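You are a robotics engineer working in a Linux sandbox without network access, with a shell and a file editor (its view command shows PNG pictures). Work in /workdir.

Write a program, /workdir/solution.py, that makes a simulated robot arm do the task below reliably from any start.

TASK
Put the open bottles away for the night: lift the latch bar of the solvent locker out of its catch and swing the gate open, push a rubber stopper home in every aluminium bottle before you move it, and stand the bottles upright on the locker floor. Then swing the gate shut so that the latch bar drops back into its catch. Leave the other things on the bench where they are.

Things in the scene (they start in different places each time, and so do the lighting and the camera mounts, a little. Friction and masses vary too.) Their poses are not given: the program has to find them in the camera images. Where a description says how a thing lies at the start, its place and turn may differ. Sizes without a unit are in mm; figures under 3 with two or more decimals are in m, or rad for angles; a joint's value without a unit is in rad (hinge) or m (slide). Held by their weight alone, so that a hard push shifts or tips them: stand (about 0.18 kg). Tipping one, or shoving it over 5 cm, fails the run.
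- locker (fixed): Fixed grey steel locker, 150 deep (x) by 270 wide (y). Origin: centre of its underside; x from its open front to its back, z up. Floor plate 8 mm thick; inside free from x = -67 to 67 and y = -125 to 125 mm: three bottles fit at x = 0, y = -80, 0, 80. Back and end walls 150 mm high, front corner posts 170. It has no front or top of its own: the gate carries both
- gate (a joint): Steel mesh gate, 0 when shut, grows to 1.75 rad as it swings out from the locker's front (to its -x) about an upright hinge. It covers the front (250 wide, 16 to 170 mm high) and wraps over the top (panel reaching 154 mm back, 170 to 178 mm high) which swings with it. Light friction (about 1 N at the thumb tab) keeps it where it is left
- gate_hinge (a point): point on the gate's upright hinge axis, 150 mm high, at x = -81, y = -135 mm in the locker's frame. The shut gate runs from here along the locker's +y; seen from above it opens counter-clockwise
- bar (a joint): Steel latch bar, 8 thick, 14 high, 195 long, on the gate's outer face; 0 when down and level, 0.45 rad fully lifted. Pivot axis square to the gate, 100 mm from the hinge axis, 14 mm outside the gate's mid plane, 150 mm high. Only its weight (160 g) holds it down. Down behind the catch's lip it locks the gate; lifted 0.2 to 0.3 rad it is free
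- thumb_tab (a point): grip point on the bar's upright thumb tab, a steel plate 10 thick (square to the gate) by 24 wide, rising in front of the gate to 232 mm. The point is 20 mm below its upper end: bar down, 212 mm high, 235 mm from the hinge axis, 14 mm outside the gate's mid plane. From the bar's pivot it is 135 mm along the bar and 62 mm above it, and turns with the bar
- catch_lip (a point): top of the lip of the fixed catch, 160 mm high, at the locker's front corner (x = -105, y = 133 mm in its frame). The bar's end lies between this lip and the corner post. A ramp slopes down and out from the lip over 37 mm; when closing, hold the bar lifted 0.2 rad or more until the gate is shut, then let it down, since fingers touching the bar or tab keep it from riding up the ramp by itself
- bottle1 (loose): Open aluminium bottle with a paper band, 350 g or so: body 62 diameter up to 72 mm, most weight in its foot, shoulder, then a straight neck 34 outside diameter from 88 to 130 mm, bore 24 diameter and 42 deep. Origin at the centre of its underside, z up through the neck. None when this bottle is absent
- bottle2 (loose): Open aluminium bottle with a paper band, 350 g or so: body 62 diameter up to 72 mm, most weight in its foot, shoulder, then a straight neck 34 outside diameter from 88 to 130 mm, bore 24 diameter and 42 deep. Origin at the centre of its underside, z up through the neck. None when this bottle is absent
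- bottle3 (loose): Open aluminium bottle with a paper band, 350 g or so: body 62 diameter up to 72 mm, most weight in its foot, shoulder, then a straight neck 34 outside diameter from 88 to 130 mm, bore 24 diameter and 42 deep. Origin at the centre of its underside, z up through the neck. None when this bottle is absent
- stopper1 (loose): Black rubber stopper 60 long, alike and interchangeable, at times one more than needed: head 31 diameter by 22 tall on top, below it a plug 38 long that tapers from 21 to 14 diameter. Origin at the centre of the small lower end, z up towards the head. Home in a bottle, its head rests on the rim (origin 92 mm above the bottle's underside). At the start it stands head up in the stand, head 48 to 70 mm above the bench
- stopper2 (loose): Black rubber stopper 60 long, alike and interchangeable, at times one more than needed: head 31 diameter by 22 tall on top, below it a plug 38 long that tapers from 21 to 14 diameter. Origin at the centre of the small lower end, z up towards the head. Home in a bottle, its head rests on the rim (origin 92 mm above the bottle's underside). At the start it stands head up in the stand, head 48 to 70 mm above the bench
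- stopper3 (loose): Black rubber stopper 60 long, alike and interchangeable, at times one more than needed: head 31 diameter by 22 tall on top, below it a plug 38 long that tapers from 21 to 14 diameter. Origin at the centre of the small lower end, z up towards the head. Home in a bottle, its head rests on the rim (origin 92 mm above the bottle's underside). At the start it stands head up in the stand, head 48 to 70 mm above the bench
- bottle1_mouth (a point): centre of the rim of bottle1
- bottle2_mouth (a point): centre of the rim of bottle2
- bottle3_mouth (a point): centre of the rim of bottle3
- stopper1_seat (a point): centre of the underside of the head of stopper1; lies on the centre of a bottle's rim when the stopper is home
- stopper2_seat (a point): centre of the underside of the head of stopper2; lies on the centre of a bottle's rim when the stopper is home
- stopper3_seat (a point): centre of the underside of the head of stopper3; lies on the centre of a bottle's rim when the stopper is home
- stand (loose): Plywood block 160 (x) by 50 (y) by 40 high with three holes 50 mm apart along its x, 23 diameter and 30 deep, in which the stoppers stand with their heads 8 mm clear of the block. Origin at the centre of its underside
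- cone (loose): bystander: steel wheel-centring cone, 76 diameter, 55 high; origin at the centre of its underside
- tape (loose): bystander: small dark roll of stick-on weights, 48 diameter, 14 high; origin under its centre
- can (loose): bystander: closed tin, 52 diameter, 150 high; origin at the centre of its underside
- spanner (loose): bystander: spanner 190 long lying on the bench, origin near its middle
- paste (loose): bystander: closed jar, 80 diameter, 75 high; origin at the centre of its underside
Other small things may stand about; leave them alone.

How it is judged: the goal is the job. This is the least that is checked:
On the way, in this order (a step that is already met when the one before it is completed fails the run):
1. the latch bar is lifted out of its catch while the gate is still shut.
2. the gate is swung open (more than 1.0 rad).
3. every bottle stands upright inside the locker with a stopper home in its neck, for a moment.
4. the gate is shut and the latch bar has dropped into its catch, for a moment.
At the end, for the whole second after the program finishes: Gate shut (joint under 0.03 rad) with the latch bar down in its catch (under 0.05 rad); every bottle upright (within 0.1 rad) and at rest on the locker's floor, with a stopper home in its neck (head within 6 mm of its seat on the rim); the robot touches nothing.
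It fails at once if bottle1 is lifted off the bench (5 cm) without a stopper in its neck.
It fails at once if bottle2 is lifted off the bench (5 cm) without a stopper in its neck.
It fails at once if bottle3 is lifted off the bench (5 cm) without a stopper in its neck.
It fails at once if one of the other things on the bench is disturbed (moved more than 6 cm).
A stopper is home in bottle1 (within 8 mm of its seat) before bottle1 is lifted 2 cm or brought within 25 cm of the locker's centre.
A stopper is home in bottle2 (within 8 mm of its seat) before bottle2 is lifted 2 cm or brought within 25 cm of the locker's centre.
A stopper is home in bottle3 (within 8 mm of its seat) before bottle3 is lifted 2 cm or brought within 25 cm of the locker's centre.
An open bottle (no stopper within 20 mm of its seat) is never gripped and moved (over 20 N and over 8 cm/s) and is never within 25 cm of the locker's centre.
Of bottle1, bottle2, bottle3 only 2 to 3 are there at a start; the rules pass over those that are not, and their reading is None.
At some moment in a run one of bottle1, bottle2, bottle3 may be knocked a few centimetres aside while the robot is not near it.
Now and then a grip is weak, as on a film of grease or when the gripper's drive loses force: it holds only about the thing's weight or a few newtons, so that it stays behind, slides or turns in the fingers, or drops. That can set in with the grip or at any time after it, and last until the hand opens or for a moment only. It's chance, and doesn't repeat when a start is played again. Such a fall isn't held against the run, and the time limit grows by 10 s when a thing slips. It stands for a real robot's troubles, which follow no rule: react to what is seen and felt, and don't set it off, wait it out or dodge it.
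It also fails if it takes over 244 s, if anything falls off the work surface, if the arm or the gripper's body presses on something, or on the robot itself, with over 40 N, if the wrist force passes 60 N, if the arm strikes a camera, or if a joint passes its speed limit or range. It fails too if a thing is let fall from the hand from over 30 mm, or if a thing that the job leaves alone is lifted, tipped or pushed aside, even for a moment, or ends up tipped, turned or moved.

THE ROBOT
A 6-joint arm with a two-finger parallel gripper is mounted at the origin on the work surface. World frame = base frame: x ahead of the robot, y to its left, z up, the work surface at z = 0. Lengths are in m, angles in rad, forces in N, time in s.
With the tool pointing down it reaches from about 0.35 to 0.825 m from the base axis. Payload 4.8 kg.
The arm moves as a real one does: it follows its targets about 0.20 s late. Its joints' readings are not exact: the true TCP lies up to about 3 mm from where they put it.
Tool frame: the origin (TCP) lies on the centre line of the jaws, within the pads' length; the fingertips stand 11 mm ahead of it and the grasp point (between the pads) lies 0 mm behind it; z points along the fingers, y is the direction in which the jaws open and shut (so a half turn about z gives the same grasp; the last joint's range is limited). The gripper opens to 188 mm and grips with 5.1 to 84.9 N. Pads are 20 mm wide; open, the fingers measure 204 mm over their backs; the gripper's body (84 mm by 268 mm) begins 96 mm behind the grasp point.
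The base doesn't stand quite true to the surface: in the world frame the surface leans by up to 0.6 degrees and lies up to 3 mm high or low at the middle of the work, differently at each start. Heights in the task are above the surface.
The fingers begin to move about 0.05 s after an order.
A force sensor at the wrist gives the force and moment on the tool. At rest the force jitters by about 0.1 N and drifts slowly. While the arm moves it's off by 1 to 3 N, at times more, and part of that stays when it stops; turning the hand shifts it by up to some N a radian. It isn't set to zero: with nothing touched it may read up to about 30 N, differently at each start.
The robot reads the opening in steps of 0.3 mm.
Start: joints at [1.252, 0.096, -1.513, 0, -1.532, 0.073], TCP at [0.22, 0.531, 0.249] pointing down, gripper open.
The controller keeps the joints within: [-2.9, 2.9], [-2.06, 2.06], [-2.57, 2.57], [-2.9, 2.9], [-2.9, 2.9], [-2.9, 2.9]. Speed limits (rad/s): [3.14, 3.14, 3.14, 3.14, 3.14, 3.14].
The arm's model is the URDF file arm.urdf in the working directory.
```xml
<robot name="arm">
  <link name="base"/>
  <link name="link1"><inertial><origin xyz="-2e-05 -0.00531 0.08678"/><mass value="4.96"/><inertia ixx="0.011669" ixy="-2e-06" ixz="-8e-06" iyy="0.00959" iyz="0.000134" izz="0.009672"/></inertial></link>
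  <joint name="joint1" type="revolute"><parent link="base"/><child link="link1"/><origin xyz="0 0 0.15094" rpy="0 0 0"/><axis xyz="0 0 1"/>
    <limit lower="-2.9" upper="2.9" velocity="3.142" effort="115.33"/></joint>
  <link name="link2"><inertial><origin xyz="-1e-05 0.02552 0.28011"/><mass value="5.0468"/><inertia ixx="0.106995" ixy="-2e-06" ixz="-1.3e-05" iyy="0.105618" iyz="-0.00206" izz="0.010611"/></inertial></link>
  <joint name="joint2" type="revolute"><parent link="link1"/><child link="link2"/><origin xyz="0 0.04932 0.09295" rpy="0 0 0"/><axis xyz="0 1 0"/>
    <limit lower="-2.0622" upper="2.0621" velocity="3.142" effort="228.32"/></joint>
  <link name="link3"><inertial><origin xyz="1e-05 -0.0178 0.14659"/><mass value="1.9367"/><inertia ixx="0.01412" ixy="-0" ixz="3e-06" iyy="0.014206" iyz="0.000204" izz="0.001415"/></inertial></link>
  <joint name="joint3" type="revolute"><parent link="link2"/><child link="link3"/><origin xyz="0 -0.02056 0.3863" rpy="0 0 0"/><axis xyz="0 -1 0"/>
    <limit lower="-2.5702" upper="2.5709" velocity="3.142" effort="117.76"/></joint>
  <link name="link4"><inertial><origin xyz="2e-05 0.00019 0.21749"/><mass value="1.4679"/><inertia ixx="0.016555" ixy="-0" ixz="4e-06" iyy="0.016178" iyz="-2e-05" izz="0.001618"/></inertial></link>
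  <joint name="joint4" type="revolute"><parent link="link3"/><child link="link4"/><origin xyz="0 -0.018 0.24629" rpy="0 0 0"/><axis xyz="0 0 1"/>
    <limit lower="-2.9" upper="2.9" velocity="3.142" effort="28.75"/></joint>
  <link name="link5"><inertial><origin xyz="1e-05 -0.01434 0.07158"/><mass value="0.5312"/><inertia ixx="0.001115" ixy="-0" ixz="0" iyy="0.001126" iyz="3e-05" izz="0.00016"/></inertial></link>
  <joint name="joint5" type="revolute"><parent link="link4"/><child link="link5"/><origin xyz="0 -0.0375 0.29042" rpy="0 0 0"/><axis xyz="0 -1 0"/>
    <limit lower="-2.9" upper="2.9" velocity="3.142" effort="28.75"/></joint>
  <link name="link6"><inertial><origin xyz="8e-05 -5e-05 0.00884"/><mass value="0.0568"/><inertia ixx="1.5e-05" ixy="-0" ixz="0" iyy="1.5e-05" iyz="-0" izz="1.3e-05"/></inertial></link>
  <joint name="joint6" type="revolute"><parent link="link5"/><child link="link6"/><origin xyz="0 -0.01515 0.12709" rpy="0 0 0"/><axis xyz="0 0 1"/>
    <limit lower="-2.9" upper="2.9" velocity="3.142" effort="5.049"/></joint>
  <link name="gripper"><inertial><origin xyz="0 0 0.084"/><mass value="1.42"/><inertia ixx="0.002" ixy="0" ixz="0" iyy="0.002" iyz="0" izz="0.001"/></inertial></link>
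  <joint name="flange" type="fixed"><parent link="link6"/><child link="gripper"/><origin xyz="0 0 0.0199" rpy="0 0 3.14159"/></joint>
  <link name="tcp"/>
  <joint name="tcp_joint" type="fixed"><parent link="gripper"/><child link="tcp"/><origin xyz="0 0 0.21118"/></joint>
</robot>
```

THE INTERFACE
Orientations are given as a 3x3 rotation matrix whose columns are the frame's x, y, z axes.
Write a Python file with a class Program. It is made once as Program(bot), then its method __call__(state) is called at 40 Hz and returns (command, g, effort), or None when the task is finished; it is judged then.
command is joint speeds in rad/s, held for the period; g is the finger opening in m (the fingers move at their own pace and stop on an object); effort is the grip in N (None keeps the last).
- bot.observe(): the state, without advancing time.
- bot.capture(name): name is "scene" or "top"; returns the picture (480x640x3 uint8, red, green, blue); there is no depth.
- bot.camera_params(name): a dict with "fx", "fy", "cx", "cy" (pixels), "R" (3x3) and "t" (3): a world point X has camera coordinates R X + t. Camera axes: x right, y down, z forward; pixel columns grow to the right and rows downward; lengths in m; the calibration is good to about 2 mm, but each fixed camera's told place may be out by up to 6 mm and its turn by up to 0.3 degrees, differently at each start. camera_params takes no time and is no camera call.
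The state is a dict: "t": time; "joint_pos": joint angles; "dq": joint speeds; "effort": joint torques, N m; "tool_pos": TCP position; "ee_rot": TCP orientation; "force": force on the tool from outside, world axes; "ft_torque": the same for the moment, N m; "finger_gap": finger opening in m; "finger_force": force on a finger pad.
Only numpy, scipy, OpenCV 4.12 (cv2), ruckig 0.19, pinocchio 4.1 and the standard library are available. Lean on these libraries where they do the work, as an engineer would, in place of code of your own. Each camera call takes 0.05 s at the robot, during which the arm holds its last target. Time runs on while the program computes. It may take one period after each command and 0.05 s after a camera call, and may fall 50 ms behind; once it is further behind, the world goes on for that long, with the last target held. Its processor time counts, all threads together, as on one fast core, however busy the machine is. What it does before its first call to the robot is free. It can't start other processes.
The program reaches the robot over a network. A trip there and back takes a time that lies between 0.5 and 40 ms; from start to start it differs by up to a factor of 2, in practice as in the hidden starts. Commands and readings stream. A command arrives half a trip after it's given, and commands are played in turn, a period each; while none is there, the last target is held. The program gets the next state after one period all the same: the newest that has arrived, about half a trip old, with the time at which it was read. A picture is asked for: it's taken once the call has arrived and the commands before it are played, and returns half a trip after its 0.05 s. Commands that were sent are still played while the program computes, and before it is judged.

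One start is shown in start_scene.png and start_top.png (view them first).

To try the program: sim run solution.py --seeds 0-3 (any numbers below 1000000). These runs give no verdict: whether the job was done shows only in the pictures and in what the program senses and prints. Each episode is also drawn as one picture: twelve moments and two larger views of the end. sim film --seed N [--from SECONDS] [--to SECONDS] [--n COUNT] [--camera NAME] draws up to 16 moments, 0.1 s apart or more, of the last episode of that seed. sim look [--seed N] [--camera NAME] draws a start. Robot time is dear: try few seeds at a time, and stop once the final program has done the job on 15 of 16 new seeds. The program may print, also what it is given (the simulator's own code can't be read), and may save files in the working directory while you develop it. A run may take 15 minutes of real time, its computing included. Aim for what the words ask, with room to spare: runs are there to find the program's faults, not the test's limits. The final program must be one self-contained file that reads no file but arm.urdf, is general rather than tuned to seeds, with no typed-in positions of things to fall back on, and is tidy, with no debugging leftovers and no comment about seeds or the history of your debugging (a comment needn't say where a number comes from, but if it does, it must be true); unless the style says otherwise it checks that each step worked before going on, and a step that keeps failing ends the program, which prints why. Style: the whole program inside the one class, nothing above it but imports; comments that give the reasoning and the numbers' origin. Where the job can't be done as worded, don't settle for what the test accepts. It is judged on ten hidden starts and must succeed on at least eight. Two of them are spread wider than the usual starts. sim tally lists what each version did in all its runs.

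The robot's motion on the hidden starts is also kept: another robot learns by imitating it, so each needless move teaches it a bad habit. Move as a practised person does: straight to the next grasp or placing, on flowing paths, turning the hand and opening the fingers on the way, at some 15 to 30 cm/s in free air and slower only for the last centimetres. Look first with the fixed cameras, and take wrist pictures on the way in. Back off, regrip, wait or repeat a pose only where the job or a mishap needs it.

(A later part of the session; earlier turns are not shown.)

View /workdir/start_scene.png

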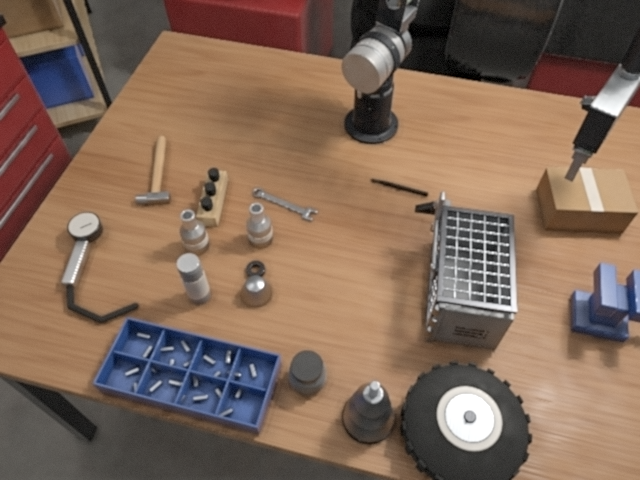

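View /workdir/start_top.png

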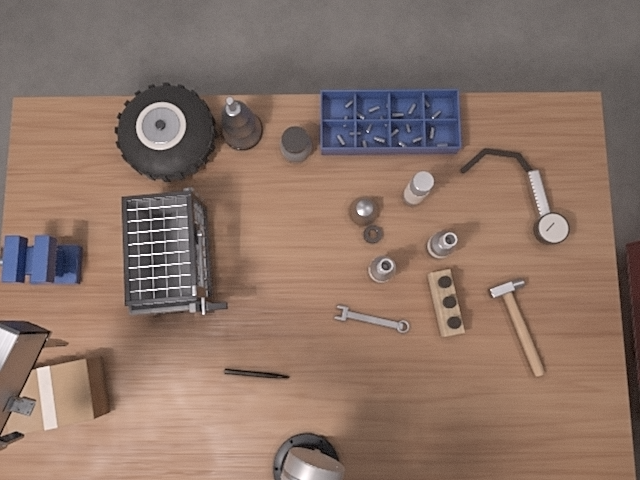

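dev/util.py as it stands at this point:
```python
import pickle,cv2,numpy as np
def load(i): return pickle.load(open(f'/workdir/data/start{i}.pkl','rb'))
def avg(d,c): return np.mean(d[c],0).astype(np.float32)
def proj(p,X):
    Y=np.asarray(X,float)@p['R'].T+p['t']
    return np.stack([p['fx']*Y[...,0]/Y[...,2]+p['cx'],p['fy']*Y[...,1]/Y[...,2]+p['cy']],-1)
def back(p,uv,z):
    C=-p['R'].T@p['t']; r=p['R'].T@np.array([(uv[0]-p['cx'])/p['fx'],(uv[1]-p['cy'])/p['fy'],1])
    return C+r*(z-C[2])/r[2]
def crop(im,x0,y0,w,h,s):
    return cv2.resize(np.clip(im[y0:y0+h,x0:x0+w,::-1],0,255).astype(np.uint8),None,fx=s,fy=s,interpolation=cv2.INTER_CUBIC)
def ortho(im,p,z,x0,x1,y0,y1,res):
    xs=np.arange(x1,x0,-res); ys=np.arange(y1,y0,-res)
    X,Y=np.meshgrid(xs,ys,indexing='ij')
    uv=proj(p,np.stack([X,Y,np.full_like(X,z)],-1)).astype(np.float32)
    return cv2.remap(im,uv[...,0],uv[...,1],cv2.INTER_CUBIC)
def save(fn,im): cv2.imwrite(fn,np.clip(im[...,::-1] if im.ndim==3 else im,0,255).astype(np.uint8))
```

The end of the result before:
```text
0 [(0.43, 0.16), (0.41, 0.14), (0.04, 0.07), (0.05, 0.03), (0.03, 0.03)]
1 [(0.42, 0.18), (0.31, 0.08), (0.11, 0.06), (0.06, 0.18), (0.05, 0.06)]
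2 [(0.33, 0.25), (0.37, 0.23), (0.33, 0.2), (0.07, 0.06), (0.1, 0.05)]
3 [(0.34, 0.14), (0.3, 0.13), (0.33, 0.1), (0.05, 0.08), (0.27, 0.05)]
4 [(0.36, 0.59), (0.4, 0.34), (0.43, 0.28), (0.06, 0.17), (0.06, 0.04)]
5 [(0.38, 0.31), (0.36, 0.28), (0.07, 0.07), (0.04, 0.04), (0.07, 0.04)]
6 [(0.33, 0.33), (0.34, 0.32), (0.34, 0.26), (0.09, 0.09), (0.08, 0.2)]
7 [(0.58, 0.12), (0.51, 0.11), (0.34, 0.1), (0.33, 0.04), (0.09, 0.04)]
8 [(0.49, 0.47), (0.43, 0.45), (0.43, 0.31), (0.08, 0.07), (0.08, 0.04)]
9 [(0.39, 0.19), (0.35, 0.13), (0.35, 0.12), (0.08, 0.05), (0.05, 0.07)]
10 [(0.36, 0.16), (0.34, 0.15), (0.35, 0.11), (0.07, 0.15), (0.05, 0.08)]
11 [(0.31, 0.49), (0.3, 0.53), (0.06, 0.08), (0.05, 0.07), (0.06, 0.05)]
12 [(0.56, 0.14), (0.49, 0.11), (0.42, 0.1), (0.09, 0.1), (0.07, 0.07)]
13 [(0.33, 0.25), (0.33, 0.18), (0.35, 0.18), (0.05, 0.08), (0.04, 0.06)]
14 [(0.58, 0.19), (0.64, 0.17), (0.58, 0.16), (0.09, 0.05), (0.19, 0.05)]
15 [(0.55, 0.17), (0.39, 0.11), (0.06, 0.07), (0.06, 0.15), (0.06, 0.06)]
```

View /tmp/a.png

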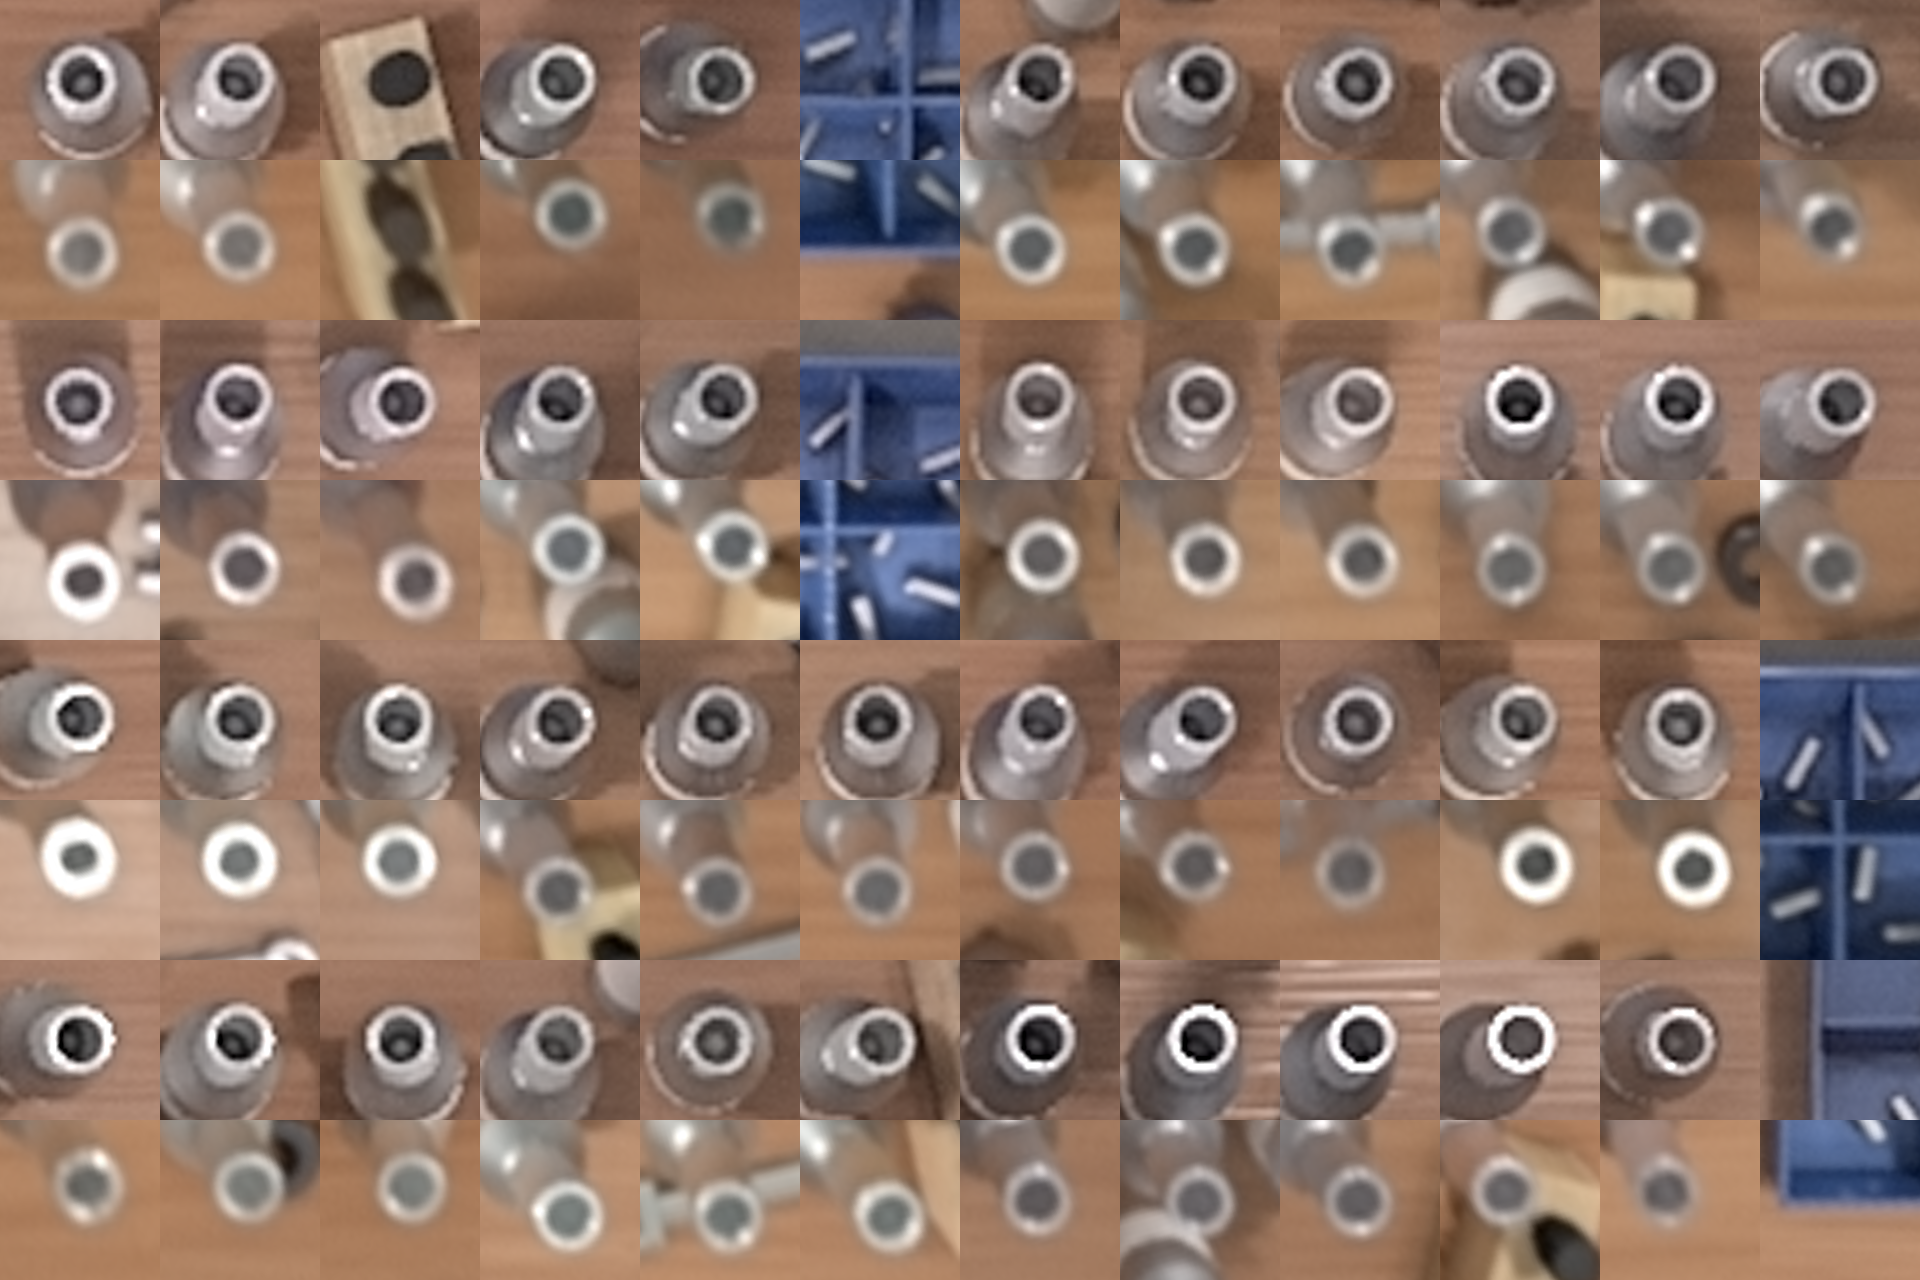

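```bash
cd /workdir/dev; cat > t2.py <<'E'
from util import *
from scipy import ndimage as ni, optimize as op
def lortho(im,p,pose,z,res=.001,ex=(-.16,.11,-.17,.18)):
    xs=np.arange(ex[0],ex[1],res); ys=np.arange(ex[3],ex[2],-res)
    X,Y=np.meshgrid(xs,ys); c,s=np.cos(pose[2]),np.sin(pose[2])
    uv=proj(p,np.stack([pose[0]+c*X-s*Y,pose[1]+s*X+c*Y,np.full_like(X,z)],-1)).astype(np.float32)
    return cv2.remap(im,uv[...,0],uv[...,1],cv2.INTER_CUBIC)
if __name__=='__main__':
  d=load(0);p=d['top_p']
  C=np.array([back(p,(90+u/6,170+v/6),.178) for u,v in[(268,108),(675,160),(570,815),(135,757)]])
  print(C,np.linalg.norm(C-np.roll(C,1,0),axis=1))
  ctr=C.mean(0); ex=(C[0]-C[1]+C[3]-C[2]); yaw=np.arctan2(ex[1],ex[0]); pose0=np.array([ctr[0],ctr[1],yaw]);print(pose0)
  def feat(im): 
    g=np.log(im.min(2)+20); return cv2.GaussianBlur(g,(0,0),.7)-cv2.GaussianBlur(g,(0,0),3)
  EX=(-.085,.085,-.135,.135)
  T=lortho(feat(avg(d,'top')),p,pose0,.176,.002,EX)
  poses={}
  for i in range(16):
    d=load(i)
    for c in('top','scene'):
      f=feat(avg(d,c));p=d[c+'_p'];best=(-1,)
      for yaw in np.arange(1.1,2.1,.02):
        o=lortho(f,p,(.58,.33,yaw),.176,.002,(-.25,.25,-.3,.3))
        r=cv2.matchTemplate(o,T,cv2.TM_CCOEFF_NORMED);_,m,_,l=cv2.minMaxLoc(r)
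        if m>best[0]:
            lx=-.25+l[0]*.002+.085; ly=.3-l[1]*.002-.135
            best=(m,np.array([.58+np.cos(yaw)*lx-np.sin(yaw)*ly,.33+np.sin(yaw)*lx+np.cos(yaw)*ly,yaw]))
      def cost(q): return -np.corrcoef(lortho(f,p,q,.176,.002,EX).ravel(),T.ravel())[0,1]
      r=op.minimize(cost,best[1],method='Nelder-Mead',options=dict(initial_simplex=best[1]+np.vstack([np.zeros(3),np.diag([.001,.001,.01])]),xatol=1e-5))
      poses[i,c]=r.x;print(i,c,round(-r.fun,2),r.x.round(4))
  pickle.dump(poses,open('/tmp/poses.pkl','wb'))
  M=[np.mean([lortho(avg(load(i),c),load(i)[c+'_p'],poses[i,c],.176,.0004) for i in range(16)],0) for c in('top','scene')]
  save('/tmp/a.png',np.hstack(M)*1.3)
E
python3 t2.py
```

View /tmp/a.png

```text
[[0.65984533 0.38972595 0.178     ]
 [0.6409072  0.23410804 0.178     ]
 [0.39414002 0.25971515 0.178     ]
 [0.4135311  0.41995321 0.178     ]] [0.24816201 0.15676603 0.24809225 0.16140709]
[0.52710591 0.32587559 1.45003649]
0 top 1.0 [0.5271 0.3259 1.45  ]
0 scene 0.65 [0.5435 0.3235 1.4576]
1 top 0.83 [0.4753 0.3943 1.6779]
1 scene 0.56 [0.5126 0.3916 1.6815]
2 top 0.69 [0.5583 0.2468 1.4708]
2 scene 0.55 [0.5755 0.2463 1.4786]
3 top 0.79 [0.4511 0.3775 1.5911]
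3 scene 0.56 [0.4817 0.3799 1.5947]
4 top 0.58 [0.5256 0.3016 1.4677]
4 scene 0.57 [0.5438 0.2999 1.4717]
5 top 0.89 [0.5314 0.3472 1.515 ]
5 scene 0.64 [0.5548 0.3441 1.527 ]
6 top 0.66 [0.5562 0.2545 1.5462]
6 scene 0.64 [0.5821 0.2521 1.5484]
7 top 0.8 [0.4631 0.4118 1.5086]
7 scene 0.62 [0.4847 0.4154 1.5076]
8 top 0.6 [0.5386 0.2549 1.6391]
8 scene 0.51 [0.5496 0.2537 1.6397]
9 top 0.88 [0.5366 0.3389 1.6347]
9 scene 0.66 [0.5301 0.3391 1.6379]
10 top 0.84 [0.5554 0.2533 1.486 ]
10 scene 0.59 [0.5852 0.2552 1.4875]
11 top 0.66 [0.4524 0.387  1.458 ]
11 scene 0.54 [0.4601 0.3809 1.4617]
12 top 0.53 [0.4518 0.4339 1.4944]
12 scene 0.47 [0.4356 0.4295 1.4931]
13 top 0.81 [0.5348 0.345  1.5115]
13 scene 0.68 [0.5271 0.3382 1.5117]
14 top 0.56 [0.5828 0.2848 1.662 ]
14 scene 0.44 [0.5569 0.2831 1.662 ]
15 top 0.63 [0.5361 0.3456 1.4625]
15 scene 0.58 [0.5368 0.3476 1.4634]
```

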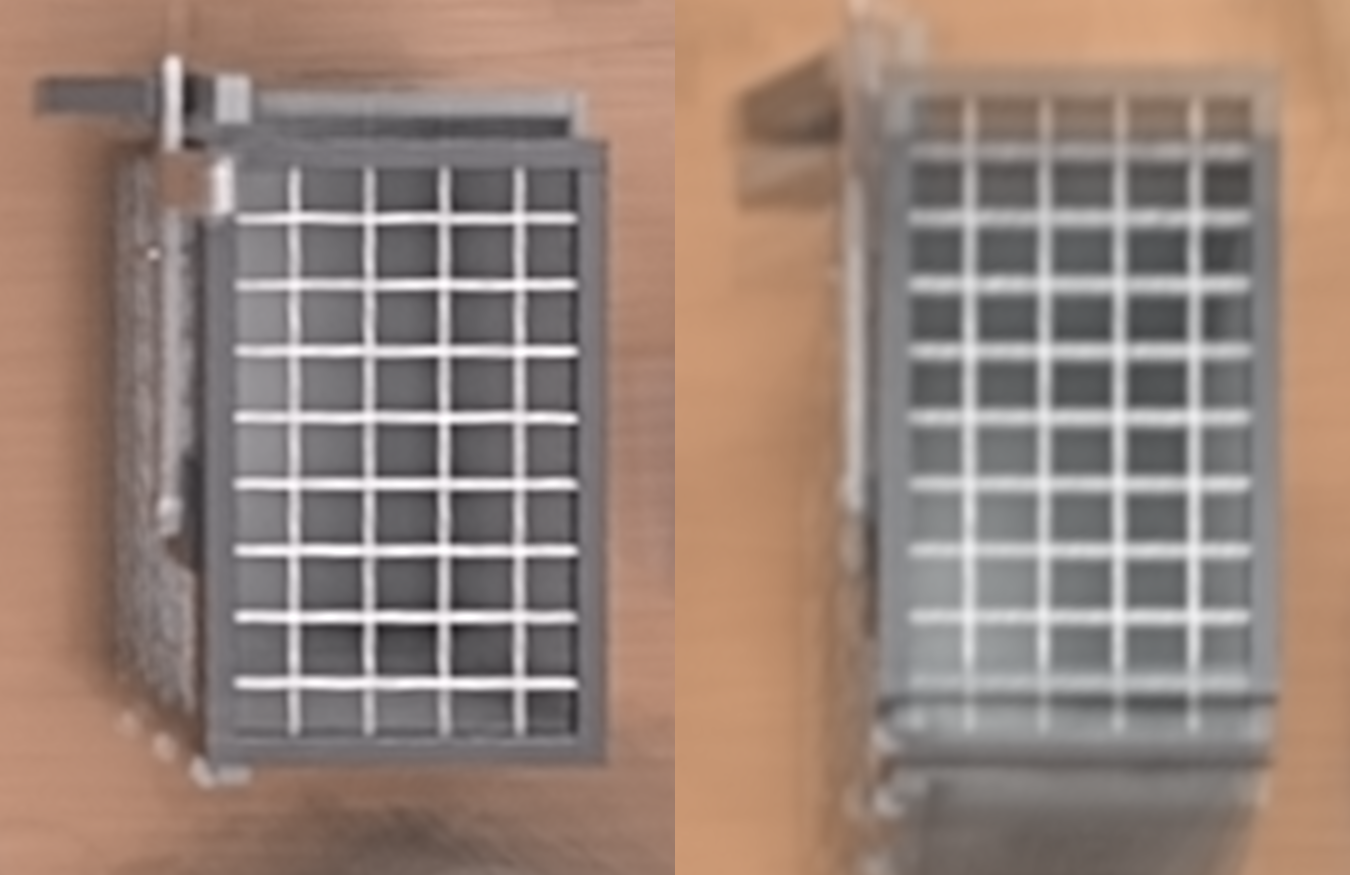

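```bash
cd /workdir/dev; cat > t3.py <<'E'
from t2 import *
poses=pickle.load(open('/tmp/poses.pkl','rb'))
D=[load(i) for i in range(16)]
out=[]
for z in (.232,.17,.157):
    ex=(-.16,-.03,.06,.18);res=.0002
    ims=[]
    for i in range(16):
        q=poses[i,'top'].copy();c,s=np.cos(q[2]),np.sin(q[2]); o=(.0098,.008)
        q[:2]+=[c*o[0]-s*o[1],s*o[0]+c*o[1]]
        ims.append(lortho(avg(D[i],'top'),D[i]['top_p'],q,z,res,ex))
    m=np.clip(np.mean(ims,0)*1.2,0,255).astype(np.uint8).copy()
    def P(x,y): return (int((x-ex[0])/res),int((ex[3]-y)/res))
    if z==.232: cv2.rectangle(m,P(-.1,.088),P(-.09,.112),(0,255,0))
    if z==.17: cv2.rectangle(m,P(-.085,.125),P(-.069,.141),(0,255,0)); cv2.line(m,P(-.087,.06),P(-.087,.12),(255,0,0))
    if z==.157: cv2.rectangle(m,P(-.099,.06),P(-.091,.16),(0,255,0)); cv2.circle(m,P(-.105,.133),4,(0,255,0))
    out.append(m)
save('/tmp/a.png',np.hstack(out))
E
python3 t3.py
```

View /tmp/a.png

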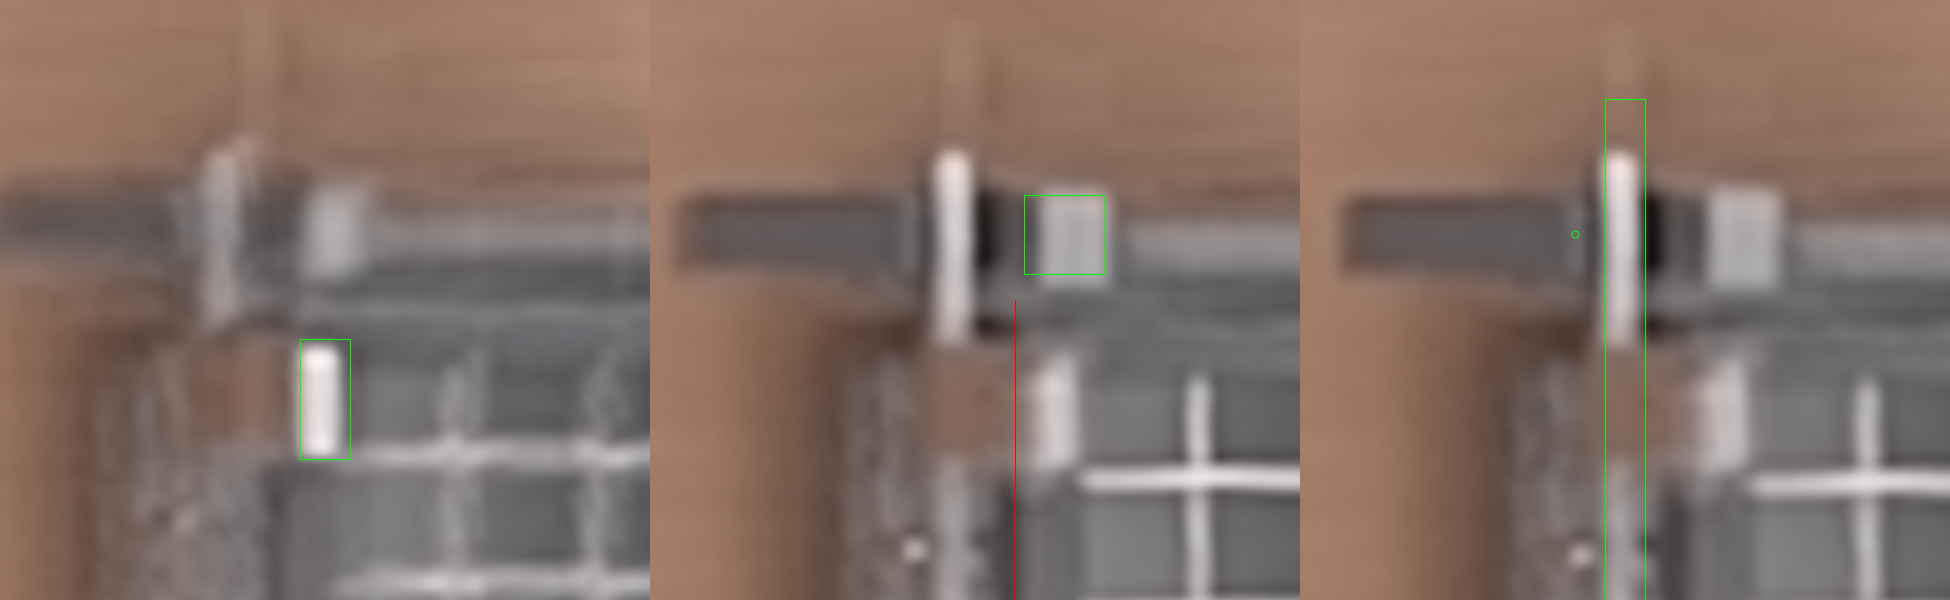

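```bash
cd /workdir/dev; cat > perc.py <<'E'
import cv2
import numpy as np
from scipy import ndimage, optimize
from scipy.spatial.transform import Rotation

class P:
    CAMERAS=("top","scene")
    FOOT_R=.08; FOOT_H=.008
    RIM=.130; LID=.176; HEAD_MID=.059
    WORK=np.array([.57,0.]); WORK_HALF=(.36,.62)
    def __init__(self,bot):
        self.bot=bot
        self.told={n:bot.camera_params(n) for n in self.CAMERAS}
        self.cams=dict(self.told)
        self.plane=np.zeros(3)
    @staticmethod
    def turn(a):
        return np.array([[np.cos(a),-np.sin(a)],[np.sin(a),np.cos(a)]])
    def above(self,xy,height,plane=None):
        level,*slope=self.plane if plane is None else plane
        xy=np.asarray(xy,float)[...,:2]
        lean=np.multiply.outer(height,slope)
        z=level+(xy-self.WORK)@slope+height
        return np.concatenate([xy-lean,z[...,None]],-1)
    @staticmethod
    def project(cam,points):
        p=points@cam["R"].T+cam["t"]
        return p[...,:2]/p[...,2:]*(cam["fx"],cam["fy"])+(cam["cx"],cam["cy"])
    def cast(self,cam,pixel,height):
        eye=-cam["R"].T@cam["t"]
        ray=cam["R"].T@np.append((pixel-(cam["cx"],cam["cy"]))/(cam["fx"],cam["fy"]),1)
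        xy=self.WORK
        for _ in range(3):
            p=self.above(xy,height)
            xy=xy+(eye+ray*(p[2]-eye[2])/ray[2]-p)[:2]
        return xy
    def rectify(self,image,cam,height,centre,half,cell,yaw=0.):
        n=np.round(np.array(half)/cell).astype(int)
        corners=np.float32([[0,0],[0,2*n[0]],[2*n[1],2*n[0]],[2*n[1],0]])
        to_xy=lambda index: centre+((np.asarray(index)-n)*cell)@self.turn(yaw).T
        pixels=self.project(cam,self.above(to_xy(corners[:,::-1]),height))
        warp=cv2.getPerspectiveTransform(corners,np.float32(pixels))
        view=cv2.warpPerspective(image,warp,tuple(2*n[::-1]+1),flags=cv2.INTER_LINEAR|cv2.WARP_INVERSE_MAP,borderMode=cv2.BORDER_REPLICATE)
        return view,to_xy
    @staticmethod
    def circle(r,n=24):
        a=np.arange(n)*2*np.pi/n
        return r*np.stack([np.cos(a),np.sin(a),0*a],-1)
    @staticmethod
    def sample(image,px):
        return ndimage.map_coordinates(image,[px[...,1],px[...,0]],order=1,mode="nearest")
    def slide(self,image,bright,dark,reach):
        """pixel shift at which bright points are brighter than their dark partners"""
        best=np.zeros(2)
        for span,step in((reach,.5),(.5,.1)):
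            s=np.arange(-span,span+1e-6,step)
            shifts=(best+np.stack(np.meshgrid(s,s),-1).reshape(-1,2))[:,None]
            c=self.sample(image,bright+shifts)-self.sample(image,dark+shifts)
            score=np.arctan(c/.5).mean(1)
            best=shifts[score.argmax(),0]
        return best,score.max()
    def outline(self,cam,points,n=40,gap=1.):
        hull=cv2.convexHull(np.float32(self.project(cam,points)))[:,0].astype(float)
        loop=np.vstack([hull,hull[0]])
        s=np.r_[0,np.cumsum(np.linalg.norm(np.diff(loop,axis=0),axis=1))]
        edge=np.stack([np.interp(np.linspace(0,s[-1],n,endpoint=False),s,c) for c in loop.T],-1)
        t=np.roll(edge,-1,0)-np.roll(edge,1,0)
        out=gap*np.stack([t[:,1],-t[:,0]],-1)/np.linalg.norm(t,axis=1,keepdims=True)
        return edge+out,edge-out
    def look(self,name):
        rgb=self.bot.capture(name).astype(np.float32)
        soft=cv2.GaussianBlur(rgb,(0,0),.6)
        red,blue=np.log(soft[...,0]+20),np.log(soft[...,2]+20)
        return {"red":red,"blue":blue,"tint":red-blue}
    def rings(self,image,cam,height,radius,core,centre,half,count):
        cell=.002
        view,to_xy=self.rectify(image,cam,height,centre,half,cell)
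        k=np.round(self.circle(radius/cell,12)[:,:2]).astype(int)
        ring=np.sort([np.roll(view,tuple(s),(0,1)) for s in k],0)
        score=ring[:4].mean(0)-cv2.dilate(view,cv2.getStructuringElement(cv2.MORPH_ELLIPSE,(core,core)))
        peaks=np.argwhere((score==ndimage.maximum_filter(score,15))&(score>.1))
        peaks=peaks[np.argsort(-score[tuple(peaks.T)])[:count]]
        return [to_xy(p) for p in peaks]
    def mouth(self,pic,cam,xy,reach):
        c=self.above(xy,self.RIM)
        shift,score=self.slide(pic["blue"],self.project(cam,c+self.circle(.0145)),self.project(cam,c+self.circle(.0085)),reach)
        px=self.project(cam,c)+shift
        tint=self.sample(pic["tint"],self.project(cam,c+self.circle(.003,4))+shift).mean()
        return px,score,tint
    def head(self,pic,cam,xy,reach,height=HEAD_MID):
        c=self.above(xy,height)
        pts=np.vstack([c+self.circle(.0155)+(0,0,z) for z in(-.011,.011)])
        shift,score=self.slide(pic["red"],*self.outline(cam,pts),reach)
        return self.project(cam,c)+shift,score
    def foot(self,pic,cam):
        pts=np.vstack([self.circle(self.FOOT_R,48)+(0,0,z) for z in(0,self.FOOT_H)])
        b,d=self.outline(cam,pts,90)
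        o=self.project(cam,np.zeros(3)); 
        up=self.project(cam,np.array([[0,0,0.],[0,0,.1]])); up=up[1]-up[0]
        keep=(b[:,1]<474)&((b-o)@up<.45*np.linalg.norm(b-o,axis=1)*np.linalg.norm(up))
        shift,score=self.slide(pic["red"],b[keep],d[keep],7)
        return o+shift,score
    def wires(self):
        xs=-.007+.030*(np.arange(4)-1.5); ys=-.008+.02657*(np.arange(8)-3.5)
        xm=-.007+.030*(np.arange(5)-2); ym=-.008+.02657*(np.arange(9)-4)
        on=[(x,y) for x in xs for y in ym]+[(x,y) for x in xm for y in ys]
        across=np.array([(.005,0)]*36+[(0,.005)]*40)
        on=np.array(on)
        return np.vstack([on,on]),np.vstack([on+across,on-across])
    def lid_score(self,pic,cam,poses):
        on,off=self.wires()
        poses=np.atleast_2d(poses)
        z=np.exp(1j*poses[:,2:])
        def at(local):
            p=(local@(1,1j))*z+(poses[:,:2]@(1,1j))[:,None]
            return self.sample(pic["blue"],self.project(cam,self.above(np.stack([p.real,p.imag],-1),self.LID)))
        return np.arctan((at(on)-at(off))/.3).mean(1)
    def lid_fit(self,pic,cam,pose,reach):
        for span,step,turn in((reach,.002,.015),(.002,.0007,.006),(.0006,.0002,.002)):
            s=np.arange(-span,span+1e-6,step)
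            poses=pose+np.stack(np.meshgrid(s,s,(-turn,0,turn)),-1).reshape(-1,3)
            score=self.lid_score(pic,cam,poses); pose=poses[score.argmax()]
        return pose,score.max()
    def lid_search(self,pic,cam):
        cell=.004
        ridge=pic["blue"]-cv2.GaussianBlur(pic["blue"],(0,0),2.5)
        ridge=np.clip(ridge,-.1,.2)*(cv2.blur(pic["tint"],(5,5))<.25)
        view,to_xy=self.rectify(cv2.GaussianBlur(ridge,(0,0),.8),cam,self.LID,self.WORK,self.WORK_HALF,cell)
        on,off=self.wires(); best=(-np.inf,)
        for yaw in np.arange(0,np.pi,.03):
            kernel=np.zeros((81,81),np.float32)
            np.add.at(kernel,tuple(np.round(on@self.turn(yaw).T/cell+40).astype(int).T),1)
            _,score,_,(col,row)=cv2.minMaxLoc(cv2.filter2D(view,-1,kernel,borderType=cv2.BORDER_CONSTANT))
            best=max(best,(score,*to_xy((row,col)),yaw))
        return np.array(best[1:])
E
cat > t4.py <<'E'
from util import *
from perc import P
import time
class Bot:
    def __init__(s,d): s.d=d
    def capture(s,n): return s.d[n][0]
    def camera_params(s,n): return s.d[n+'_p']
if __name__=='__main__':
  poses=pickle.load(open('/tmp/poses.pkl','rb'))
  for i in range(16):
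    p=P(Bot(load(i))); t=time.process_time()
    pics={n:p.look(n) for n in p.CAMERAS}; top,sc=p.cams['top'],p.cams['scene']
    print('---',i,'foot',[( (p.foot(pics[n],p.cams[n])[0]-p.project(p.cams[n],np.zeros(3))).round(1),round(float(p.foot(pics[n],p.cams[n])[1]),2)) for n in p.CAMERAS])
    for xy in p.rings(pics['top']['blue'],top,p.RIM,.0145,5,p.WORK,p.WORK_HALF,8):
        a=p.mouth(pics['top'],top,xy,1); b=p.mouth(pics['scene'],sc,xy,8)
        if a[1]>.4: print('  m',xy.round(3),np.round([a[1],a[2],b[1],b[2]],2))
    for xy in p.rings(pics['top']['red'],top,p.HEAD_MID,.024,11,p.WORK,p.WORK_HALF,6):
        a=p.head(pics['top'],top,xy,1.5); b=p.head(pics['scene'],sc,xy,7)
        print('  s',xy.round(3),np.round([a[1],b[1]],2))
    t1=time.process_time()
    q=p.lid_search(pics['top'],top); q,s=p.lid_fit(pics['top'],top,q,.004)
    r=poses[i,'top']; print('  L',q.round(4),round(s,2),((q[:2]-r[:2])@p.turn(q[2])).round(4),round(q[2]-r[2],3),round(t1-t,2),round(time.process_time()-t1,2))
E
python3 t4.py
```

```text
--- 0 foot [(array([-0.6, -0.5]), 0.69), (array([ 0.6, -2.1]), 0.68)]
  m [ 0.556 -0.184] [0.94 0.01 0.45 0.07]
  m [0.464 0.026] [1.06 0.   0.42 0.07]
  m [ 0.814 -0.22 ] [ 0.57 -0.74  0.38  0.43]
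  m [0.83  0.348] [ 0.65 -0.02  0.35 -0.02]
  m [0.616 0.334] [ 0.92 -0.04  0.48 -0.01]
  m [0.23  0.066] [0.53 0.37 0.03 0.55]
  m [0.612 0.304] [ 0.78 -0.03  0.31 -0.01]
  m [0.566 0.248] [0.59 0.12 0.27 0.4 ]
  s [ 0.446 -0.352] [0.83 0.59]
  s [ 0.398 -0.364] [0.8  0.49]
  s [ 0.348 -0.378] [0.81 0.62]
  s [0.864 0.372] [0.29 0.01]
  s [ 0.842 -0.146] [0.48 0.19]
  s [ 0.92 -0.06] [0.53 0.25]
  L [0.4937 0.3396 1.448 ] 0.93 [0.0095 0.0348] -0.002 0.3 0.43
--- 1 foot [(array([-2.7,  0.5]), 0.81), (array([-0.3,  1.6]), 0.77)]
  m [ 0.524 -0.252] [ 1.01  0.    0.54 -0.03]
  m [ 0.338 -0.274] [ 0.95  0.    0.36 -0.01]
  m [ 0.808 -0.206] [ 0.48 -0.66  0.35  0.39]
  m [0.23  0.072] [0.5  0.34 0.17 0.31]
  m [0.822 0.354] [ 0.62 -0.04  0.02 -0.01]
  m [0.33  0.614] [0.58 0.08 0.25 0.59]
  s [ 0.356 -0.4  ] [0.87 0.77]
  s [ 0.452 -0.41 ] [0.82 0.76]
  s [ 0.404 -0.404] [0.82 0.76]
  s [0.854 0.378] [0.28 0.18]
  s [0.922 0.354] [0.21 0.19]
  s [0.924 0.394] [0.2  0.17]
  L [0.4663 0.403  1.674 ] 0.94 [0.0096 0.008 ] -0.004 0.35 0.46
--- 2 foot [(array([-0.2, -1.5]), 0.69), (array([ 1.8, -1.1]), 0.77)]
  m [ 0.506 -0.158] [ 1.05  0.02  0.58 -0.02]
  m [0.24 0.17] [0.58 0.37 0.06 0.59]
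  m [0.466 0.334] [ 0.95 -0.02  0.57 -0.06]
  m [ 0.65  -0.218] [ 1.    0.01  0.63 -0.02]
  m [ 0.426 -0.462] [0.54 0.58 0.24 0.59]
  m [0.83 0.35] [ 0.88 -0.02  0.75 -0.07]
  m [ 0.416 -0.128] [ 1.05  0.02  0.54 -0.02]
  m [ 0.774 -0.274] [ 0.54 -0.37  0.24  0.58]
  s [ 0.48 -0.41] [0.83 0.7 ]
  s [ 0.578 -0.396] [0.85 0.7 ]
  s [ 0.528 -0.402] [0.84 0.7 ]
  s [0.864 0.374] [0.34 0.03]
  s [0.482 0.614] [0.22 0.19]
  s [ 0.93  -0.328] [0.53 0.24]
  L [0.567  0.2748 1.466 ] 0.11 [ 0.0288 -0.0058] -0.005 0.37 0.66
--- 3 foot [(array([2. , 0.4]), 0.51), (array([-1. ,  0.8]), 0.66)]
  m [0.566 0.46 ] [ 1.06 -0.    0.21  0.03]
  m [ 0.532 -0.186] [ 0.92  0.02  0.47 -0.  ]
  m [ 0.644 -0.32 ] [ 0.91  0.01  0.48 -0.  ]
  m [0.87 0.17] [0.76 0.09 0.31 0.04]
  m [ 0.412 -0.238] [0.98 0.01 0.4  0.01]
  m [0.566 0.34 ] [ 0.88 -0.01  0.37  0.  ]
  m [0.538 0.46 ] [ 0.89  0.01  0.42 -0.  ]
  m [ 0.422 -0.492] [0.75 0.4  0.24 0.54]
  s [ 0.438 -0.338] [0.85 0.7 ]
  s [ 0.538 -0.346] [0.83 0.69]
  s [ 0.488 -0.342] [0.83 0.7 ]
  s [ 0.93  -0.376] [0.49 0.21]
  s [ 0.92  -0.334] [0.48 0.2 ]
  s [ 0.92 -0.2 ] [0.54 0.19]
  L [0.4319 0.3674 1.583 ] 0.1 [-0.0099  0.0193] -0.008 0.39 0.65
--- 4 foot [(array([-1.3,  0.8]), 0.88), (array([ 0.6, -4.2]), 0.62)]
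  m [ 0.396 -0.324] [1.02 0.   0.62 0.07]
  m [0.24  0.176] [0.59 0.31 0.03 0.4 ]
  m [ 0.65  -0.166] [0.95 0.01 0.79 0.05]
  m [ 0.768 -0.276] [ 0.56 -0.52  0.05  0.44]
  m [0.824 0.348] [ 0.76 -0.02  0.22 -0.02]
  m [ 0.442 -0.014] [1.   0.   0.75 0.06]
  m [0.708 0.26 ] [0.58 0.05 0.15 0.32]
  s [ 0.474 -0.394] [0.85 0.68]
  s [ 0.572 -0.39 ] [0.79 0.66]
  s [ 0.524 -0.394] [0.77 0.64]
  s [0.854 0.372] [0.31 0.04]
  s [0.924 0.35 ] [0.19 0.05]
  s [ 0.804 -0.378] [0.53 0.44]
  L [0.519  0.3121 1.466 ] 0.52 [0.0098 0.0076] -0.002 0.39 0.66
--- 5 foot [(array([-0.4, -1. ]), 0.57), (array([-2.1, -0.9]), 0.77)]
  m [ 0.56  -0.256] [ 0.96 -0.01  0.58 -0.04]
  m [0.434 0.432] [ 0.94 -0.01  0.82 -0.05]
  m [ 0.654 -0.204] [ 0.96 -0.01  0.62 -0.05]
  m [0.34  0.614] [0.65 0.15 0.32 0.72]
  m [0.488 0.43 ] [ 0.94  0.01  0.74 -0.04]
  m [0.46 0.43] [ 1.    0.    0.79 -0.04]
  m [0.828 0.344] [ 0.72 -0.01  0.09 -0.03]
  m [0.434 0.402] [ 0.91 -0.02  0.89 -0.06]
  s [ 0.44  -0.324] [0.86 0.72]
  s [ 0.342 -0.304] [0.84 0.76]
  s [ 0.392 -0.316] [0.83 0.72]
  s [0.86  0.368] [0.31 0.06]
  s [ 0.84  -0.146] [0.43 0.32]
  s [ 0.914 -0.06 ] [0.53 0.42]
  L [0.5106 0.3378 1.508 ] 0.13 [-0.0107  0.0202] -0.007 0.41 0.68
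--- 6 foot [(array([1., 0.]), 0.81), (array([-1.4, -1. ]), 0.54)]
  m [ 0.488 -0.25 ] [0.89 0.1  0.62 0.03]
  m [ 0.626 -0.082] [0.88 0.09 0.74 0.03]
  m [ 0.524 -0.098] [0.95 0.1  0.7  0.05]
  m [ 0.772 -0.274] [ 0.49 -0.13  0.03  0.5 ]
  m [0.228 0.04 ] [0.4  0.46 0.11 0.35]
  m [0.238 0.174] [0.68 0.36 0.04 0.39]
  m [0.826 0.348] [0.76 0.01 0.13 0.  ]
  m [0.412 0.13 ] [0.58 0.22 0.69 0.31]
  s [ 0.418 -0.374] [0.71 0.79]
  s [0.856 0.372] [0.33 0.09]
  s [ 0.512 -0.404] [0.67 0.76]
  s [ 0.466 -0.392] [0.65 0.8 ]
  s [0.928 0.352] [0.19 0.15]
  s [0.928 0.392] [0.27 0.03]
  L [0.5488 0.2643 1.543 ] 0.77 [0.0096 0.0077] -0.003 0.36 0.54
--- 7 foot [(array([ 1.2, -0.7]), 0.52), (array([ 1.8, -1.5]), 0.59)]
  m [ 0.55  -0.054] [ 1.15 -0.    0.45  0.02]
  m [ 0.568 -0.154] [ 1.08 -0.    0.44  0.02]
  m [ 0.572 -0.39 ] [ 0.99 -0.    0.41  0.03]
  m [0.87  0.174] [0.77 0.13 0.17 0.05]
  m [0.762 0.222] [0.57 0.14 0.04 0.44]
  m [0.554 0.43 ] [ 0.97 -0.02  0.26  0.01]
  m [0.688 0.358] [0.51 0.12 0.11 0.45]
  s [ 0.42 -0.31] [0.88 0.65]
  s [ 0.372 -0.318] [0.83 0.61]
  s [ 0.324 -0.322] [0.79 0.59]
  s [0.854 0.372] [0.29 0.07]
  s [ 0.84  -0.284] [0.77 0.2 ]
  s [ 0.848 -0.242] [0.51 0.17]
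  L [0.4737 0.4361 1.504 ] 0.09 [ 0.025 -0.009] -0.005 0.27 0.48
--- 8 foot [(array([1.3, 0. ]), 0.69), (array([-1.9,  2.2]), 0.64)]
  m [ 0.404 -0.302] [ 1.04 -0.01  0.54  0.01]
  m [ 0.77  -0.278] [ 0.66 -0.51  0.43  0.02]
  m [0.238 0.174] [0.59 0.36 0.06 0.46]
  m [ 0.584 -0.046] [ 0.99 -0.01  0.66 -0.02]
  m [ 0.532 -0.152] [ 1.   -0.01  0.66 -0.01]
  m [0.826 0.346] [ 0.88 -0.    0.08 -0.02]
  m [ 0.81  -0.114] [ 0.78 -0.51  0.05  0.29]
  m [0.236 0.148] [0.46 0.34 0.06 0.45]
  s [ 0.354 -0.442] [0.89 0.7 ]
  s [ 0.45  -0.468] [0.87 0.67]
  s [ 0.4   -0.454] [0.86 0.67]
  s [0.858 0.368] [0.31 0.22]
  s [ 0.912 -0.382] [0.53 0.35]
  s [0.928 0.346] [0.21 0.17]
  L [0.5305 0.2638 1.635 ] 0.78 [0.0094 0.0075] -0.004 0.32 0.47
--- 9 foot [(array([-1.7, -2.6]), 0.73), (array([ 1.5, -1. ]), 0.76)]
  m [ 0.562 -0.258] [1.   0.02 0.55 0.02]
  m [ 0.538 -0.032] [1.03 0.02 0.42 0.01]
  m [0.83 0.35] [ 0.77 -0.02  0.17 -0.05]
  m [ 0.52  -0.124] [0.97 0.02 0.42 0.01]
  m [0.338 0.618] [0.59 0.12 0.23 0.69]
  m [ 0.89  -0.298] [ 0.54 -0.59  0.49 -0.61]
  m [0.438 0.32 ] [ 0.75 -0.02  0.85 -0.08]
  s [ 0.474 -0.32 ] [0.85 0.67]
  s [ 0.374 -0.336] [0.82 0.72]
  s [ 0.424 -0.326] [0.83 0.66]
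  s [ 0.92  -0.054] [0.55 0.29]
  s [0.862 0.374] [0.3  0.04]
  s [ 0.924 -0.142] [0.5  0.23]
  L [0.5135 0.3659 1.658 ] 0.12 [0.0289 0.0207] 0.023 0.39 0.63
--- 10 foot [(array([-1.4,  0.8]), 0.54), (array([2.4, 0.3]), 0.61)]
  m [ 0.632 -0.182] [ 0.94 -0.01  0.51  0.03]
  m [0.336 0.61 ] [0.51 0.26 0.22 0.61]
  m [ 0.604 -0.35 ] [ 0.95 -0.03  0.51  0.04]
  m [ 0.808 -0.214] [ 0.49 -0.61  0.27  0.38]
  m [ 0.41  -0.124] [1.02 0.04 0.4  0.05]
  m [ 0.878 -0.132] [ 0.4  -0.62  0.23 -0.42]
  m [ 0.88  -0.214] [ 0.45 -0.63  0.27 -0.43]
  s [ 0.378 -0.334] [0.79 0.62]
  s [ 0.426 -0.346] [0.78 0.61]
  s [ 0.478 -0.358] [0.79 0.61]
  s [0.856 0.372] [0.28 0.1 ]
  s [0.926 0.392] [0.26 0.04]
  s [0.926 0.354] [0.18 0.16]
  L [0.5457 0.2332 1.485 ] 0.71 [-0.0209  0.0079] -0.001 0.38 0.59
--- 11 foot [(array([-0.2,  1.9]), 0.61), (array([-2.6, -1. ]), 0.72)]
  m [ 0.508 -0.262] [0.9  0.03 0.8  0.02]
  m [ 0.764 -0.272] [ 0.57 -0.36  0.45  0.04]
  m [0.816 0.35 ] [0.73 0.   0.11 0.01]
  m [ 0.51  -0.072] [0.99 0.02 0.81 0.01]
  m [ 0.836 -0.3  ] [ 0.47 -0.43  0.39 -0.62]
  m [ 0.762 -0.194] [ 0.53 -0.44  0.04  0.51]
  m [ 0.856 -0.112] [ 0.44 -0.38  0.34 -0.49]
  m [ 0.546 -0.49 ] [0.46 0.35 0.23 0.52]
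  s [ 0.586 -0.39 ] [0.77 0.75]
  s [ 0.492 -0.406] [0.78 0.74]
  s [ 0.54  -0.402] [0.71 0.66]
  s [0.848 0.372] [0.29 0.17]
  s [0.92  0.352] [0.2  0.18]
  s [0.836 0.204] [0.24 0.36]
  L [0.4459 0.3972 1.459 ] 0.8 [0.0094 0.0076] 0.001 0.36 0.48
--- 12 foot [(array([-3. , -0.7]), 0.6), (array([-0.4,  2.4]), 0.72)]
  m [ 0.352 -0.264] [1.13 0.01 0.41 0.05]
  m [ 0.558 -0.166] [1.03 0.01 0.37 0.02]
  m [ 0.478 -0.398] [0.98 0.36 0.03 0.52]
  m [0.548 0.004] [1.03 0.01 0.33 0.01]
  m [0.238 0.182] [0.57 0.35 0.05 0.55]
  m [0.824 0.356] [ 0.89 -0.02  0.09  0.01]
  m [ 0.468 -0.428] [0.77 0.4  0.47 0.6 ]
  m [ 0.702 -0.366] [0.54 0.32 0.03 0.47]
  s [ 0.502 -0.304] [0.91 0.56]
  s [ 0.598 -0.27 ] [0.9  0.51]
  s [ 0.552 -0.286] [0.91 0.67]
  s [0.858 0.378] [0.35 0.08]
  s [ 0.916 -0.192] [0.57 0.31]
  s [ 0.926 -0.1  ] [0.51 0.37]
  L [0.445  0.4441 1.494 ] 0.74 [0.0097 0.0076] -0.0 0.37 0.59
--- 13 foot [(array([-2.3, -2.6]), 0.63), (array([ 0.3, -1.2]), 0.75)]
  m [0.436 0.43 ] [ 0.92  0.02  0.69 -0.03]
  m [ 0.508 -0.334] [ 0.92  0.05  0.43 -0.02]
  m [0.39  0.284] [ 0.63  0.08  0.5  -0.04]
  m [ 0.658 -0.2  ] [ 0.86  0.04  0.56 -0.02]
  m [0.656 0.418] [0.9  0.06 0.27 0.17]
  m [0.578 0.27 ] [0.53 0.11 0.42 0.4 ]
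  m [0.246 0.182] [0.51 0.29 0.05 0.53]
  m [0.546 0.424] [ 0.91  0.03  0.54 -0.03]
  s [ 0.554 -0.412] [0.72 0.68]
  s [ 0.456 -0.432] [0.71 0.72]
  s [0.864 0.378] [0.33 0.01]
  s [ 0.506 -0.422] [0.71 0.65]
  s [ 0.92  -0.052] [0.41 0.23]
  s [ 0.924 -0.14 ] [0.43 0.22]
  L [0.5134 0.3699 1.498 ] 0.1 [0.0233 0.0231] -0.014 0.37 0.59
--- 14 foot [(array([-1.7, -0.3]), 0.63), (array([2. , 0.8]), 0.56)]
  m [ 0.514 -0.176] [ 1.19 -0.01  0.55  0.04]
  m [ 0.608 -0.168] [ 1.17 -0.01  0.51  0.02]
  m [ 0.59 -0.26] [ 1.15 -0.01  0.48  0.02]
  m [0.24 0.18] [0.65 0.34 0.05 0.53]
  m [ 0.466 -0.46 ] [0.67 0.49 0.34 0.59]
  m [0.706 0.274] [0.82 0.1  0.28 0.12]
  m [0.824 0.356] [ 0.78  0.    0.19 -0.  ]
  m [ 0.778 -0.274] [ 0.52 -0.2   0.02  0.47]
  s [ 0.92  -0.052] [0.72 0.11]
  s [ 0.414 -0.36 ] [0.76 0.61]
  s [ 0.514 -0.384] [0.84 0.61]
  s [0.852 0.38 ] [0.34 0.08]
  s [ 0.85 -0.05] [0.58 0.13]
  s [ 0.46 -0.37] [0.76 0.62]
  L [0.5744 0.2934 1.661 ] 0.8 [0.0093 0.0076] -0.001 0.36 0.67
--- 15 foot [(array([-0.1, -0.3]), 0.58), (array([2.2, 0.7]), 0.77)]
  m [ 0.578 -0.402] [1.09 0.07 0.86 0.23]
  m [ 0.362 -0.226] [1.04 0.1  0.39 0.04]
  m [0.24  0.174] [0.52 0.37 0.04 0.52]
  m [0.826 0.35 ] [ 0.75  0.02  0.21 -0.03]
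  m [0.618 0.294] [ 0.82  0.04  0.3  -0.04]
  m [ 0.518 -0.178] [0.79 0.32 0.26 0.46]
  m [0.662 0.41 ] [0.75 0.07 0.19 0.45]
  m [0.626 0.356] [ 0.84  0.03  0.31 -0.04]
  s [ 0.448 -0.458] [0.8  0.75]
  s [ 0.4   -0.446] [0.78 0.76]
  s [ 0.498 -0.472] [0.78 0.73]
  s [0.854 0.376] [0.4  0.08]
  s [ 0.93  -0.328] [0.44 0.1 ]
  s [ 0.93 -0.24] [0.4  0.24]
  L [0.5298 0.3561 1.461 ] 0.83 [0.0097 0.0074] -0.002 0.39 0.65
```

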